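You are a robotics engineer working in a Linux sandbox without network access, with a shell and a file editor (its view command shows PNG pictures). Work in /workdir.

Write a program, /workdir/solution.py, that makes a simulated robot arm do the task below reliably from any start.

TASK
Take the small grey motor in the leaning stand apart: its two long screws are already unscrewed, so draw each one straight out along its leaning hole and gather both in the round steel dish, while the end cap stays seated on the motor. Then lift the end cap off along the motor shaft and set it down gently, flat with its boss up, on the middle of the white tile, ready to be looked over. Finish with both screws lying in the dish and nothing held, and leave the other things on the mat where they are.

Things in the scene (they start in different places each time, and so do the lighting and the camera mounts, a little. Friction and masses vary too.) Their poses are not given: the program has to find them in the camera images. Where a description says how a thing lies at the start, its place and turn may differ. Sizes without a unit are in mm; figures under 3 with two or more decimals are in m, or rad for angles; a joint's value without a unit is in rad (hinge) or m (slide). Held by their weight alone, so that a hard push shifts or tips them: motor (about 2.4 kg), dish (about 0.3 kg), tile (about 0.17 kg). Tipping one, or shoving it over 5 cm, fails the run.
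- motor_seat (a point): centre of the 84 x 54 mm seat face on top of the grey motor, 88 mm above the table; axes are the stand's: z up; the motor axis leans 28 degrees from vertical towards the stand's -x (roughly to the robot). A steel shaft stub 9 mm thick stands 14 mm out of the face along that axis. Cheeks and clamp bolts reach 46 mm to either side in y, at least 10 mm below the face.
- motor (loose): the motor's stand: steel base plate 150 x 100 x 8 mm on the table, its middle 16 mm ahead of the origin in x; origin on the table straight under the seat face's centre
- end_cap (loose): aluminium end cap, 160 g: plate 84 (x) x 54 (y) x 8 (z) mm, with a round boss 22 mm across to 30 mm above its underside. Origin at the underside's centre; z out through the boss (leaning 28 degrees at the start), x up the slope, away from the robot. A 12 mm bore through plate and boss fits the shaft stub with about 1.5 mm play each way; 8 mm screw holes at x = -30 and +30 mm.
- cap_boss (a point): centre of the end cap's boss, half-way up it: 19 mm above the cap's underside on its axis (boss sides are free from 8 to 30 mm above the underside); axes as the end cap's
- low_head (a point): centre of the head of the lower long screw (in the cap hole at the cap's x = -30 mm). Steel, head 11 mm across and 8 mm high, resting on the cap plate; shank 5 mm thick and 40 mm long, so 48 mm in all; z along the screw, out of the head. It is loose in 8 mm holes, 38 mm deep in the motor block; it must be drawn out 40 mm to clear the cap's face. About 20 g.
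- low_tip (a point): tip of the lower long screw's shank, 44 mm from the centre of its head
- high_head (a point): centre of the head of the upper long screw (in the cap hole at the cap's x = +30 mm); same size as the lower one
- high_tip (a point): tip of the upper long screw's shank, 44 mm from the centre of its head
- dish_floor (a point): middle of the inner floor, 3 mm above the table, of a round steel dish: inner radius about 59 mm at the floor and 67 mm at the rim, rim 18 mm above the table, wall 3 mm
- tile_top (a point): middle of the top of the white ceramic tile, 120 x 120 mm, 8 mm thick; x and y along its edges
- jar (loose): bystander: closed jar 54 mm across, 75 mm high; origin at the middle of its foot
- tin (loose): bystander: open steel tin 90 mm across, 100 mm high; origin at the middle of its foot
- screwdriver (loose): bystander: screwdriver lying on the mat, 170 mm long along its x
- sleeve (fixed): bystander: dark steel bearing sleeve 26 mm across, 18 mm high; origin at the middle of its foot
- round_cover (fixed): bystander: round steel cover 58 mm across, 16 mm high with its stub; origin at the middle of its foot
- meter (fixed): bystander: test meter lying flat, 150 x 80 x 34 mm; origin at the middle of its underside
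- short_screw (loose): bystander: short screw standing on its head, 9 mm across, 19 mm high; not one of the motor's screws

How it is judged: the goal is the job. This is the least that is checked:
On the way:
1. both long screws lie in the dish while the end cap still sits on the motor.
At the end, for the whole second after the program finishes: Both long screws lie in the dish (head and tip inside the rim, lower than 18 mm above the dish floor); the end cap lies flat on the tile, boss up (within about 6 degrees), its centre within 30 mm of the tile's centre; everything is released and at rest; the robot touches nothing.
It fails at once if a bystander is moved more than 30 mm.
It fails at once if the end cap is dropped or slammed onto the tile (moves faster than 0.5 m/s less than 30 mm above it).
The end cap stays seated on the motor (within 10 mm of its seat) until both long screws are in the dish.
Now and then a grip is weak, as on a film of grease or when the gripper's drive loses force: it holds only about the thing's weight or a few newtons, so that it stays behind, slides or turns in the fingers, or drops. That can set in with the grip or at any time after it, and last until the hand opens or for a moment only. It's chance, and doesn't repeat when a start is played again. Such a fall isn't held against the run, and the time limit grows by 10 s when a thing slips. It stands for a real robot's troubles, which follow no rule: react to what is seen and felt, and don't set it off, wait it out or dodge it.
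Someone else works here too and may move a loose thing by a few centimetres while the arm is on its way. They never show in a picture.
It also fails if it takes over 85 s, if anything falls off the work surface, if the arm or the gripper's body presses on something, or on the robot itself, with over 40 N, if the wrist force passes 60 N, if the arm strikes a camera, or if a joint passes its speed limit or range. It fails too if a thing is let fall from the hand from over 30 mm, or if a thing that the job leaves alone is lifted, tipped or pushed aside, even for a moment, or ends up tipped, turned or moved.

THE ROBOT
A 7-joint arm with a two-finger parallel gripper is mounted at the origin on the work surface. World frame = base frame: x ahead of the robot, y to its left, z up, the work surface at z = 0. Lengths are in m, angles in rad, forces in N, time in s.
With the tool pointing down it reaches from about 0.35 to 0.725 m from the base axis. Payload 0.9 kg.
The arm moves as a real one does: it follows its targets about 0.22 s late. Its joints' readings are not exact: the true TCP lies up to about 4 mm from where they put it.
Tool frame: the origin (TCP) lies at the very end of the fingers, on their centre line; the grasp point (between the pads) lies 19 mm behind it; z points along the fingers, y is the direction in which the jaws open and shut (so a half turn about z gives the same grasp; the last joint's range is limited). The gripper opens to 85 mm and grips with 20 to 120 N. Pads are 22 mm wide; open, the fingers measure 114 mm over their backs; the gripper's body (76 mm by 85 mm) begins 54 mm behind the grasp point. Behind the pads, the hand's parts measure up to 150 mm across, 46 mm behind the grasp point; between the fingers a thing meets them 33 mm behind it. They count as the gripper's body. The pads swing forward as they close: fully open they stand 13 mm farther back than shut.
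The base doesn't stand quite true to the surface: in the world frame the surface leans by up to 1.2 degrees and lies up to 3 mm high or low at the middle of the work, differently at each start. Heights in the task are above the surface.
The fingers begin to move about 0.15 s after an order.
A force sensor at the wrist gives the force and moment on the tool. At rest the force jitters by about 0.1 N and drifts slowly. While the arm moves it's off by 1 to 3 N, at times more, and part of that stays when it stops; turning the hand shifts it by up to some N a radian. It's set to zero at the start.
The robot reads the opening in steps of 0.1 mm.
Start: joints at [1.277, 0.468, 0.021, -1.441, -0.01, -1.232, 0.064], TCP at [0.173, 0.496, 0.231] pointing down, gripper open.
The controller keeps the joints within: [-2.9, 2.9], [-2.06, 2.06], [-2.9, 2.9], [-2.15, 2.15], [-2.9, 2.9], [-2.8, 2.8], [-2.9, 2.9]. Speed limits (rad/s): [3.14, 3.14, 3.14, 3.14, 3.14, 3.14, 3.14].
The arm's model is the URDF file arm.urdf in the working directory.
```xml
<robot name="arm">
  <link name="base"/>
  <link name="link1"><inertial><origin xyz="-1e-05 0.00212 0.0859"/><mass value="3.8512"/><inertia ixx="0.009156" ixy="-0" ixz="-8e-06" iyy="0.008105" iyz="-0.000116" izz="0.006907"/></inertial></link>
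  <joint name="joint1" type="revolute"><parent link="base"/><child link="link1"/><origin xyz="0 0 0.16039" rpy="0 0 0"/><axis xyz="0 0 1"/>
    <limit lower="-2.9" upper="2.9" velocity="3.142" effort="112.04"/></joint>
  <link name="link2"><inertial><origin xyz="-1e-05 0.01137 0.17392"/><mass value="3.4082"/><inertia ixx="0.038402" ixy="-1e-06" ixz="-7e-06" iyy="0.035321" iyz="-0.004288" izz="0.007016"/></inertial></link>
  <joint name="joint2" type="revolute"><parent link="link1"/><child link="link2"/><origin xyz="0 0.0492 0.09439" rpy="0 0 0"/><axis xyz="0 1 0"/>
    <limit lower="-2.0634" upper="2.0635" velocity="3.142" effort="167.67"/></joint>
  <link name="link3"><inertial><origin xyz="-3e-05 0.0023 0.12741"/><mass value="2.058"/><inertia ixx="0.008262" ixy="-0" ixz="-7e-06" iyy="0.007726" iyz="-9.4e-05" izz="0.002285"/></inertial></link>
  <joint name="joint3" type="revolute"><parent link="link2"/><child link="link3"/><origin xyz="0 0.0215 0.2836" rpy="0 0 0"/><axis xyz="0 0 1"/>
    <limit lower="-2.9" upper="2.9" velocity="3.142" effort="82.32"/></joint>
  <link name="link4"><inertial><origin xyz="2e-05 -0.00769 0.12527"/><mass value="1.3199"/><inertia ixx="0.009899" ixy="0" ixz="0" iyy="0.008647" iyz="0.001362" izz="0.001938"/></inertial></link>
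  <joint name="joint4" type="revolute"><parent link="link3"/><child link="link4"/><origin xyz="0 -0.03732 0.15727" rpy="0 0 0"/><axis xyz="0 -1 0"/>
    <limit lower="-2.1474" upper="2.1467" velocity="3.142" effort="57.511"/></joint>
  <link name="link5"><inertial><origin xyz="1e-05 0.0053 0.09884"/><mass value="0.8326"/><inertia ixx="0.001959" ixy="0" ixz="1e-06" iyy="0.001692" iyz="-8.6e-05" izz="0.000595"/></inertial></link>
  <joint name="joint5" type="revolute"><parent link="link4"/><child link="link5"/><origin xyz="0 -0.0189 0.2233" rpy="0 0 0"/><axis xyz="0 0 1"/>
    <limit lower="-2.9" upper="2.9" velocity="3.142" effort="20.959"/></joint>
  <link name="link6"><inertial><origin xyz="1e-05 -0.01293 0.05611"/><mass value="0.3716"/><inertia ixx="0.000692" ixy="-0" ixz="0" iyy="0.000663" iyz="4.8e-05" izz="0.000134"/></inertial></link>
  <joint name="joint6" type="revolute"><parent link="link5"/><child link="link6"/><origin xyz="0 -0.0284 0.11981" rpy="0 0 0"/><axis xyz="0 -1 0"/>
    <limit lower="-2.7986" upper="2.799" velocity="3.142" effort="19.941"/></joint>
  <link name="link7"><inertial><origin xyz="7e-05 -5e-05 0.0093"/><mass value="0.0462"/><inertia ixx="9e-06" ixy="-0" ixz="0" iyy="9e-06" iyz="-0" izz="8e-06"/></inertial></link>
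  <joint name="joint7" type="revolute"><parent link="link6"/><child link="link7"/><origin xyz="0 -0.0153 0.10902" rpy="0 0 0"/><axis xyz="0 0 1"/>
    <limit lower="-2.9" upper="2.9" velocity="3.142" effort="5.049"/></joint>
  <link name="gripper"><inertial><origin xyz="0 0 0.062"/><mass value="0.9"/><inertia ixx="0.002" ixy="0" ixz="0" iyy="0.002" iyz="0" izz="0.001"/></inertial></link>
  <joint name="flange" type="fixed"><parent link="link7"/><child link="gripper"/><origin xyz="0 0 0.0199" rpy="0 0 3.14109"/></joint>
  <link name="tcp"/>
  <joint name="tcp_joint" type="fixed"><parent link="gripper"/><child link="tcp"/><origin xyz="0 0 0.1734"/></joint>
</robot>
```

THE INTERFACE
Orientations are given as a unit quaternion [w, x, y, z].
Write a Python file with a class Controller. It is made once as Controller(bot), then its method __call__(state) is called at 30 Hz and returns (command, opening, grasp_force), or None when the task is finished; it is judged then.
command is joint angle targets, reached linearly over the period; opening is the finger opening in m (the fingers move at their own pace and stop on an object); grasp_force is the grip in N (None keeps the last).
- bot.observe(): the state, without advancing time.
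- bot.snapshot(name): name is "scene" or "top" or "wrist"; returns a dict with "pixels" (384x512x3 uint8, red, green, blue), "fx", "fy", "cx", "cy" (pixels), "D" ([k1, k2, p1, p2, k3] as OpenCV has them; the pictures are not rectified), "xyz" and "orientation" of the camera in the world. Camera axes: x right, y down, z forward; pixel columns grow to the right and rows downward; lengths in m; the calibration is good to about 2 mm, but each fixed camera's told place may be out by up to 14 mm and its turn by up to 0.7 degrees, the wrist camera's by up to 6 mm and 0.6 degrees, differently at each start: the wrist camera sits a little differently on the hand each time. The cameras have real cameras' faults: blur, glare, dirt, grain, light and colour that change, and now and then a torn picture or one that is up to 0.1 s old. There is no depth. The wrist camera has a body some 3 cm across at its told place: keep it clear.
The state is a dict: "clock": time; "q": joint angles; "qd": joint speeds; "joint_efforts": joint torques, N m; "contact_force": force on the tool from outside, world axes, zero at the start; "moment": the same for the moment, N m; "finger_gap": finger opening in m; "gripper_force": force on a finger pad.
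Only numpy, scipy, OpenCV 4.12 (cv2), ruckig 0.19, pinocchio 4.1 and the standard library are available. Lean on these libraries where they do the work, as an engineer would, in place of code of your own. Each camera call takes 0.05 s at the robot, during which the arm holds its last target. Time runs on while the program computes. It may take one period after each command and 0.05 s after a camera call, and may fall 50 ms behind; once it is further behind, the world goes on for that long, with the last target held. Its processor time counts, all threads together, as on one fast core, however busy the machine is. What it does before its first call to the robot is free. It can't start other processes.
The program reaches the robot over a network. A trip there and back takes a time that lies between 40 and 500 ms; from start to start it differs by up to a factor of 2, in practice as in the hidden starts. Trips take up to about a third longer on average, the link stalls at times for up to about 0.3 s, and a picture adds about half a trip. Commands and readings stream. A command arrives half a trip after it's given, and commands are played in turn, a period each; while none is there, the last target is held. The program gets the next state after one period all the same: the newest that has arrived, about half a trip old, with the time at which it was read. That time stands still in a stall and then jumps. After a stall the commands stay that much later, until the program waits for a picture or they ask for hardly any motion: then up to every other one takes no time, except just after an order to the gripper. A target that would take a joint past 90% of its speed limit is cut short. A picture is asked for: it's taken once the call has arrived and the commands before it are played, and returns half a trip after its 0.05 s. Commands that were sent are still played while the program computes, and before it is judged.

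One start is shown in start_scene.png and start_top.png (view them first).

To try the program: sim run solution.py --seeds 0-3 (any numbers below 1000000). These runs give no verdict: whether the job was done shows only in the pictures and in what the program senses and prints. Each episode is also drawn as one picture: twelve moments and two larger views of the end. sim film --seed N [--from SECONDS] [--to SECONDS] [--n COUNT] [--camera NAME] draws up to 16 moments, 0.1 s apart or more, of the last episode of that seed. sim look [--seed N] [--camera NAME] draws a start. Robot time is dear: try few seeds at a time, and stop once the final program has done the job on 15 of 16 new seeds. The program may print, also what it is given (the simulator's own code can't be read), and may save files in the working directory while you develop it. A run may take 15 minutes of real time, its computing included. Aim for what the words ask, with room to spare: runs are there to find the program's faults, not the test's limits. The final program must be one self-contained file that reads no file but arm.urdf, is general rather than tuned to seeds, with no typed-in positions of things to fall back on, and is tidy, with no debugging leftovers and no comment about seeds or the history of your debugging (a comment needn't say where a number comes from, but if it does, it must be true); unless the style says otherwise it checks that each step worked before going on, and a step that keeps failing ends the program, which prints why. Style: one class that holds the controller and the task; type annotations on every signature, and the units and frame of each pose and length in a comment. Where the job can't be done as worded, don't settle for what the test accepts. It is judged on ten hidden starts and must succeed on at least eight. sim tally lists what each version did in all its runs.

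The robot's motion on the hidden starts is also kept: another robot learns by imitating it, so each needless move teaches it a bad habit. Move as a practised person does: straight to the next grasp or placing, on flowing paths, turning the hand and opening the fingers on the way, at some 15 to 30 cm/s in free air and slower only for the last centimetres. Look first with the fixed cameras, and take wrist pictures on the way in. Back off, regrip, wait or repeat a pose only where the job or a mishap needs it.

View /workdir/start_scene.png

View /workdir/start_top.png

```bash
cd /workdir; ls -la; sim --help; sim run --help; sim look --help; sim film --help; nproc; python -V; pip list 2>/dev/null
```

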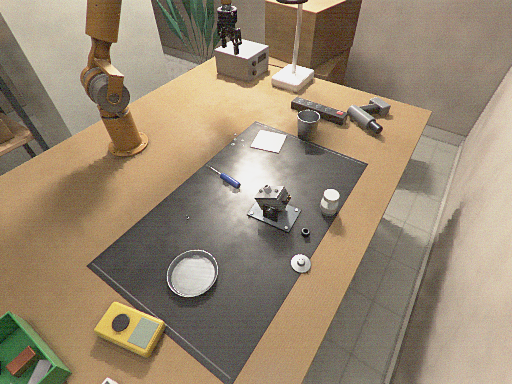

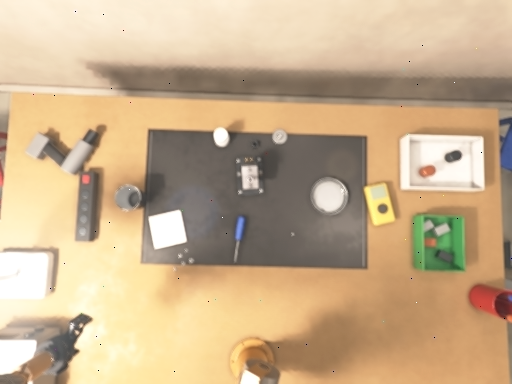

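```text
total 600
drwxr-xr-x  3 agent agent   4096 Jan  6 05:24 .
drwxr-xr-x 23 root  root    4096 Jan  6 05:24 ..
-rw-r--r--  1 agent agent   3454 Jan  1  1970 arm.urdf
drwxr-xr-x  2 agent agent   4096 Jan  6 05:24 pics
-rw-r--r--  1 agent agent 412705 Jan  1  1970 start_scene.png
-rw-r--r--  1 agent agent 181383 Jan  1  1970 start_top.png
usage: sim [-h] {run,look,film,tally} ...

positional arguments:
  {run,look,film,tally}

options:
  -h, --help            show this help message and exit
usage: sim run [-h] [--seeds SEEDS] [--film] program

positional arguments:
  program

options:
  -h, --help     show this help message and exit
  --seeds SEEDS
  --film
usage: sim look [-h] [--seed SEED] [--camera CAMERA]

options:
  -h, --help       show this help message and exit
  --seed SEED
  --camera CAMERA
usage: sim film [-h] [--seed SEED] [--from START] [--to STOP] [--n N]
                [--camera CAMERA]

options:
  -h, --help       show this help message and exit
  --seed SEED
  --from START
  --to STOP
  --n N
  --camera CAMERA
4
Python 3.13.15
```

```bash
cd /workdir; ls pics; cat arm.urdf | head -5; for s in 0 1 2; do sim look --seed $s; done; sim look --seed 0 --camera wrist; ls pics; sim tally; python -c "import cv2,scipy,pinocchio,ruckig,numpy;print(cv2.__version__,scipy.__version__,numpy.__version__)"; python -c "import matplotlib"
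```

```text
<robot name="arm">
  <link name="base"/>
  <link name="link1"><inertial><origin xyz="-1e-05 0.00212 0.0859"/><mass value="3.8512"/><inertia ixx="0.009156" ixy="-0" ixz="-8e-06" iyy="0.008105" iyz="-0.000116" izz="0.006907"/></inertial></link>
  <joint name="joint1" type="revolute"><parent link="base"/><child link="link1"/><origin xyz="0 0 0.16039" rpy="0 0 0"/><axis xyz="0 0 1"/>
    <limit lower="-2.9" upper="2.9" velocity="3.142" effort="112.04"/></joint>
picture: /workdir/pics/look_1.png
picture: /workdir/pics/look_2.png
picture: /workdir/pics/look_3.png
picture: /workdir/pics/look_4.png
look_1.png
look_2.png
look_3.png
look_4.png
no runs yet
4.12.0 1.16.1 2.3.5
Traceback (most recent call last):
  File "<string>", line 1, in <module>
    import matplotlib
ModuleNotFoundError: No module named 'matplotlib'
```

View /workdir/pics/look_1.png

View /workdir/pics/look_2.png

View /workdir/pics/look_3.png

View /workdir/pics/look_4.png

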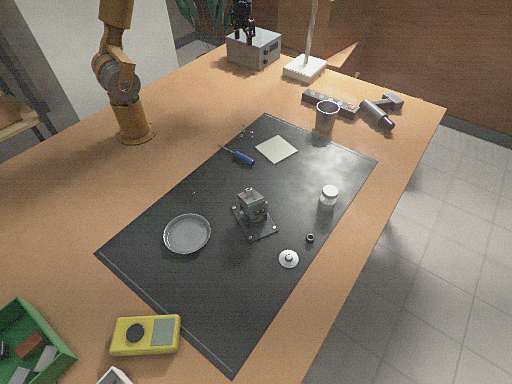

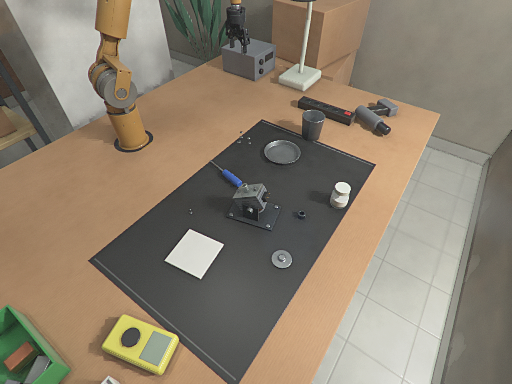

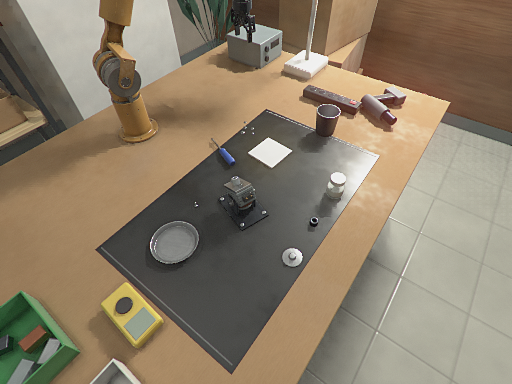

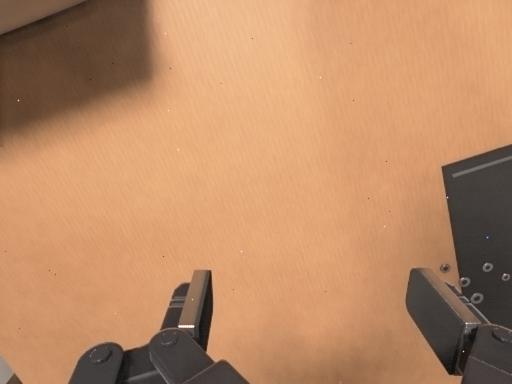

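```bash
cd /workdir; mkdir -p data dev; cat > dev/probe.py <<'E'
import numpy as np, pickle, time, os
class Controller:
    def __init__(self, bot):
        self.bot=bot; self.n=0
        out={'state':bot.observe(),'snaps':[]}
        print(out['state'])
        for name in ['top','scene','wrist','top','scene']:
            s=bot.snapshot(name); out['snaps'].append((name,s))
            print(name, bot.observe()['clock'], {k:(np.round(v,4).tolist()) for k,v in s.items() if k!='pixels'})
        pickle.dump(out,open('data/probe_%d.pkl'%time.time_ns(),'wb'))
    def __call__(self,state):
        return None
E
time sim run dev/probe.py --seeds 0-3; ls data pics
```

```text
seed 0: ran (2.38 s)
  peaks (forces smoothed over 0.04 s; joint_speed as a share of its limit): {'wrist_N': 0.12, 'joint_speed': 0.0}
  printed:
    {'clock': 0.0, 'q': array([ 1.27739986,  0.46906321,  0.02056326, -1.44204864, -0.00968626,
           -1.232001  ,  0.06440288]), 'qd': array([-5.58821957e-04, -1.81627642e-04, -7.80166314e-04,  4.61459980e-03,
           -4.35025897e-05,  1.53078701e-03, -1.69497331e-04]), 'joint_efforts': array([-5.76738073e-02, -2.17252966e+01, -9.81239587e-01,  1.05555246e+01,
           -4.85024869e-01, -1.96613672e-02,  1.32264029e-02]), 'contact_force': array([0., 0., 0.]), 'moment': array([-0.0023367 , -0.00151146, -0.00351476]), 'gripper_force': 0.0, 'finger_gap': 0.08538699999999999}
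    top 0.1583 {'fx': 317.84, 'fy': 317.84, 'cx': 258.06, 'cy': 197.66, 'D': [0.0292, 0.0, 0.0, 0.0, 0.0], 'xyz': [0.5239, -0.0194, 1.234], 'orientation': [0.0334, -0.7017, 0.7112, -0.027]}
    scene 0.3917 {'fx': 293.384, 'fy': 293.432, 'cx': 256.524, 'cy': 185.292, 'D': [-0.0328, 0.0366, -0.0002, 0.0, -0.0126], 'xyz': [0.9582, -0.4919, 0.767], 'orientation': [-0.3438, 0.8866, 0.2897, -0.1084]}
    wrist 0.5833 {'fx': 344.576, 'fy': 345.3333, 'cx': 255.5, 'cy': 191.5, 'D': [-0.0602, 0.06, 0.0, 0.0, 0.0], 'xyz': [0.1803, 0.585, 0.3734], 'orientation': [0.1641, 0.9723, -0.1641, -0.0278]}
    top 0.8083 {'fx': 317.84, 'fy': 317.84, 'cx': 258.06, 'cy': 197.66, 'D': [0.0292, 0.0, 0.0, 0.0, 0.0], 'xyz': [0.5239, -0.0194, 1.234], 'orientation': [0.0334, -0.7017, 0.7112, -0.027]}
    scene 1.0083 {'fx': 293.384, 'fy': 293.432, 'cx': 256.524, 'cy': 185.292, 'D': [-0.0328, 0.0366, -0.0002, 0.0, -0.0126], 'xyz': [0.9582, -0.4919, 0.767], 'orientation': [-0.3438, 0.8866, 0.2897, -0.1084]}
seed 1: ran (2.25 s)
  peaks (forces smoothed over 0.04 s; joint_speed as a share of its limit): {'wrist_N': 0.04, 'joint_speed': 0.0}
  printed:
    {'clock': 0.0, 'q': array([ 1.27741448,  0.46905066,  0.0205657 , -1.44199605, -0.00968114,
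           -1.23200111,  0.06439912]), 'qd': array([-0.00039461, -0.00046983,  0.000625  ,  0.00566213,  0.00016665,
            0.00034396,  0.00027055]), 'joint_efforts': array([-3.76853526e-01, -2.13606710e+01, -1.05878104e+00,  1.05693810e+01,
           -4.96733995e-01,  1.59711226e-02,  1.29774043e-02]), 'contact_force': array([0., 0., 0.]), 'moment': array([ 0.0034684 , -0.00793555,  0.00234781]), 'gripper_force': 0.0, 'finger_gap': 0.08538699999999999}
    top 0.1417 {'fx': 317.84, 'fy': 317.84, 'cx': 258.06, 'cy': 197.66, 'D': [0.0292, 0.0, 0.0, 0.0, 0.0], 'xyz': [0.5168, 0.0093, 1.2478], 'orientation': [0.0302, -0.6994, 0.7136, -0.0262]}
    scene 0.3417 {'fx': 293.384, 'fy': 293.432, 'cx': 256.524, 'cy': 185.292, 'D': [-0.0328, 0.0366, -0.0002, 0.0, -0.0126], 'xyz': [0.9761, -0.5016, 0.7184], 'orientation': [-0.3619, 0.8819, 0.2785, -0.117]}
    wrist 0.5167 {'fx': 344.576, 'fy': 345.3333, 'cx': 255.5, 'cy': 191.5, 'D': [-0.0602, 0.06, 0.0, 0.0, 0.0], 'xyz': [0.1803, 0.585, 0.3734], 'orientation': [0.1642, 0.9723, -0.1641, -0.0278]}
    top 0.725 {'fx': 317.84, 'fy': 317.84, 'cx': 258.06, 'cy': 197.66, 'D': [0.0292, 0.0, 0.0, 0.0, 0.0], 'xyz': [0.5168, 0.0093, 1.2478], 'orientation': [0.0302, -0.6994, 0.7136, -0.0262]}
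    scene 0.9083 {'fx': 293.384, 'fy': 293.432, 'cx': 256.524, 'cy': 185.292, 'D': [-0.0328, 0.0366, -0.0002, 0.0, -0.0126], 'xyz': [0.9761, -0.5016, 0.7184], 'orientation': [-0.3619, 0.8819, 0.2785, -0.117]}
seed 2: ran (2.49 s)
  peaks (forces smoothed over 0.04 s; joint_speed as a share of its limit): {'wrist_N': 0.06, 'joint_speed': 0.0}
  printed:
    {'clock': 0.0, 'q': array([ 1.27740143,  0.46905412,  0.02056057, -1.44211027, -0.0096901 ,
           -1.23199108,  0.06440039]), 'qd': array([ 3.55602291e-04,  2.84367988e-04,  1.26223920e-04, -9.57179959e-04,
            2.63594192e-04,  8.95470788e-04, -8.18229846e-05]), 'joint_efforts': array([ 1.95477896e-02, -2.79909320e+01, -9.74875021e-01,  8.16413207e+00,
           -4.75158840e-01, -2.55987199e-02, -2.30533149e-03]), 'contact_force': array([0., 0., 0.]), 'moment': array([ 0.00087351,  0.00455714, -0.00248199]), 'gripper_force': 0.0, 'finger_gap': 0.08538699999999999}
    top 0.1667 {'fx': 317.84, 'fy': 317.84, 'cx': 258.06, 'cy': 197.66, 'D': [0.0292, 0.0, 0.0, 0.0, 0.0], 'xyz': [0.5101, 0.0036, 1.2597], 'orientation': [-0.0314, 0.7111, -0.7014, 0.0382]}
    scene 0.4 {'fx': 293.384, 'fy': 293.432, 'cx': 256.524, 'cy': 185.292, 'D': [-0.0328, 0.0366, -0.0002, 0.0, -0.0126], 'xyz': [0.972, -0.4811, 0.7418], 'orientation': [-0.3401, 0.8862, 0.2935, -0.1135]}
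    wrist 0.65 {'fx': 344.576, 'fy': 345.3333, 'cx': 255.5, 'cy': 191.5, 'D': [-0.0602, 0.06, 0.0, 0.0, 0.0], 'xyz': [0.1802, 0.5847, 0.3735], 'orientation': [0.1642, 0.9723, -0.1641, -0.0278]}
    top 0.8917 {'fx': 317.84, 'fy': 317.84, 'cx': 258.06, 'cy': 197.66, 'D': [0.0292, 0.0, 0.0, 0.0, 0.0], 'xyz': [0.5101, 0.0036, 1.2597], 'orientation': [-0.0314, 0.7111, -0.7014, 0.0382]}
    scene 1.1167 {'fx': 293.384, 'fy': 293.432, 'cx': 256.524, 'cy': 185.292, 'D': [-0.0328, 0.0366, -0.0002, 0.0, -0.0126], 'xyz': [0.972, -0.4811, 0.7418], 'orientation': [-0.3401, 0.8862, 0.2935, -0.1135]}
seed 3: ran (2.23 s)
  peaks (forces smoothed over 0.04 s; joint_speed as a share of its limit): {'wrist_N': 0.06, 'joint_speed': 0.0}
  printed:
    {'clock': 0.0, 'q': array([ 1.2773851 ,  0.46905177,  0.02054775, -1.44211135, -0.00969332,
           -1.23199516,  0.06440103]), 'qd': array([ 1.45918251e-04,  3.33629886e-04, -2.04187183e-05,  4.82725702e-04,
            2.77804282e-04, -1.85668480e-03,  4.75632787e-04]), 'joint_efforts': array([ 4.08423228e-01, -2.78968688e+01, -7.90753138e-01,  8.16475625e+00,
           -4.44492202e-01, -1.07436645e-02,  1.60096693e-02]), 'contact_force': array([0., 0., 0.]), 'moment': array([-0.00230837, -0.00320906, -0.00490721]), 'gripper_force': 0.0, 'finger_gap': 0.08538699999999999}
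    top 0.1417 {'fx': 317.84, 'fy': 317.84, 'cx': 258.06, 'cy': 197.66, 'D': [0.0292, 0.0, 0.0, 0.0, 0.0], 'xyz': [0.5017, -0.0025, 1.2554], 'orientation': [-0.0324, 0.7147, -0.6982, 0.025]}
    scene 0.325 {'fx': 293.384, 'fy': 293.432, 'cx': 256.524, 'cy': 185.292, 'D': [-0.0328, 0.0366, -0.0002, 0.0, -0.0126], 'xyz': [0.9616, -0.4887, 0.7516], 'orientation': [-0.3352, 0.8877, 0.298, -0.104]}
    wrist 0.5 {'fx': 344.576, 'fy': 345.3333, 'cx': 255.5, 'cy': 191.5, 'D': [-0.0602, 0.06, 0.0, 0.0, 0.0], 'xyz': [0.1802, 0.5847, 0.3732], 'orientation': [0.1644, 0.9722, -0.1642, -0.0278]}
    top 0.6917 {'fx': 317.84, 'fy': 317.84, 'cx': 258.06, 'cy': 197.66, 'D': [0.0292, 0.0, 0.0, 0.0, 0.0], 'xyz': [0.5017, -0.0025, 1.2554], 'orientation': [-0.0324, 0.7147, -0.6982, 0.025]}
    scene 0.875 {'fx': 293.384, 'fy': 293.432, 'cx': 256.524, 'cy': 185.292, 'D': [-0.0328, 0.0366, -0.0002, 0.0, -0.0126], 'xyz': [0.9616, -0.4887, 0.7516], 'orientation': [-0.3352, 0.8877, 0.298, -0.104]}
4 run
data:
probe_1799213310307612334.pkl
probe_1799213310531987830.pkl
probe_1799213310671309082.pkl
probe_1799213310901143718.pkl

pics:
look_1.png
look_2.png
look_3.png
look_4.png

real	0m6.702s
user	0m0.024s
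sys	0m0.005s
```

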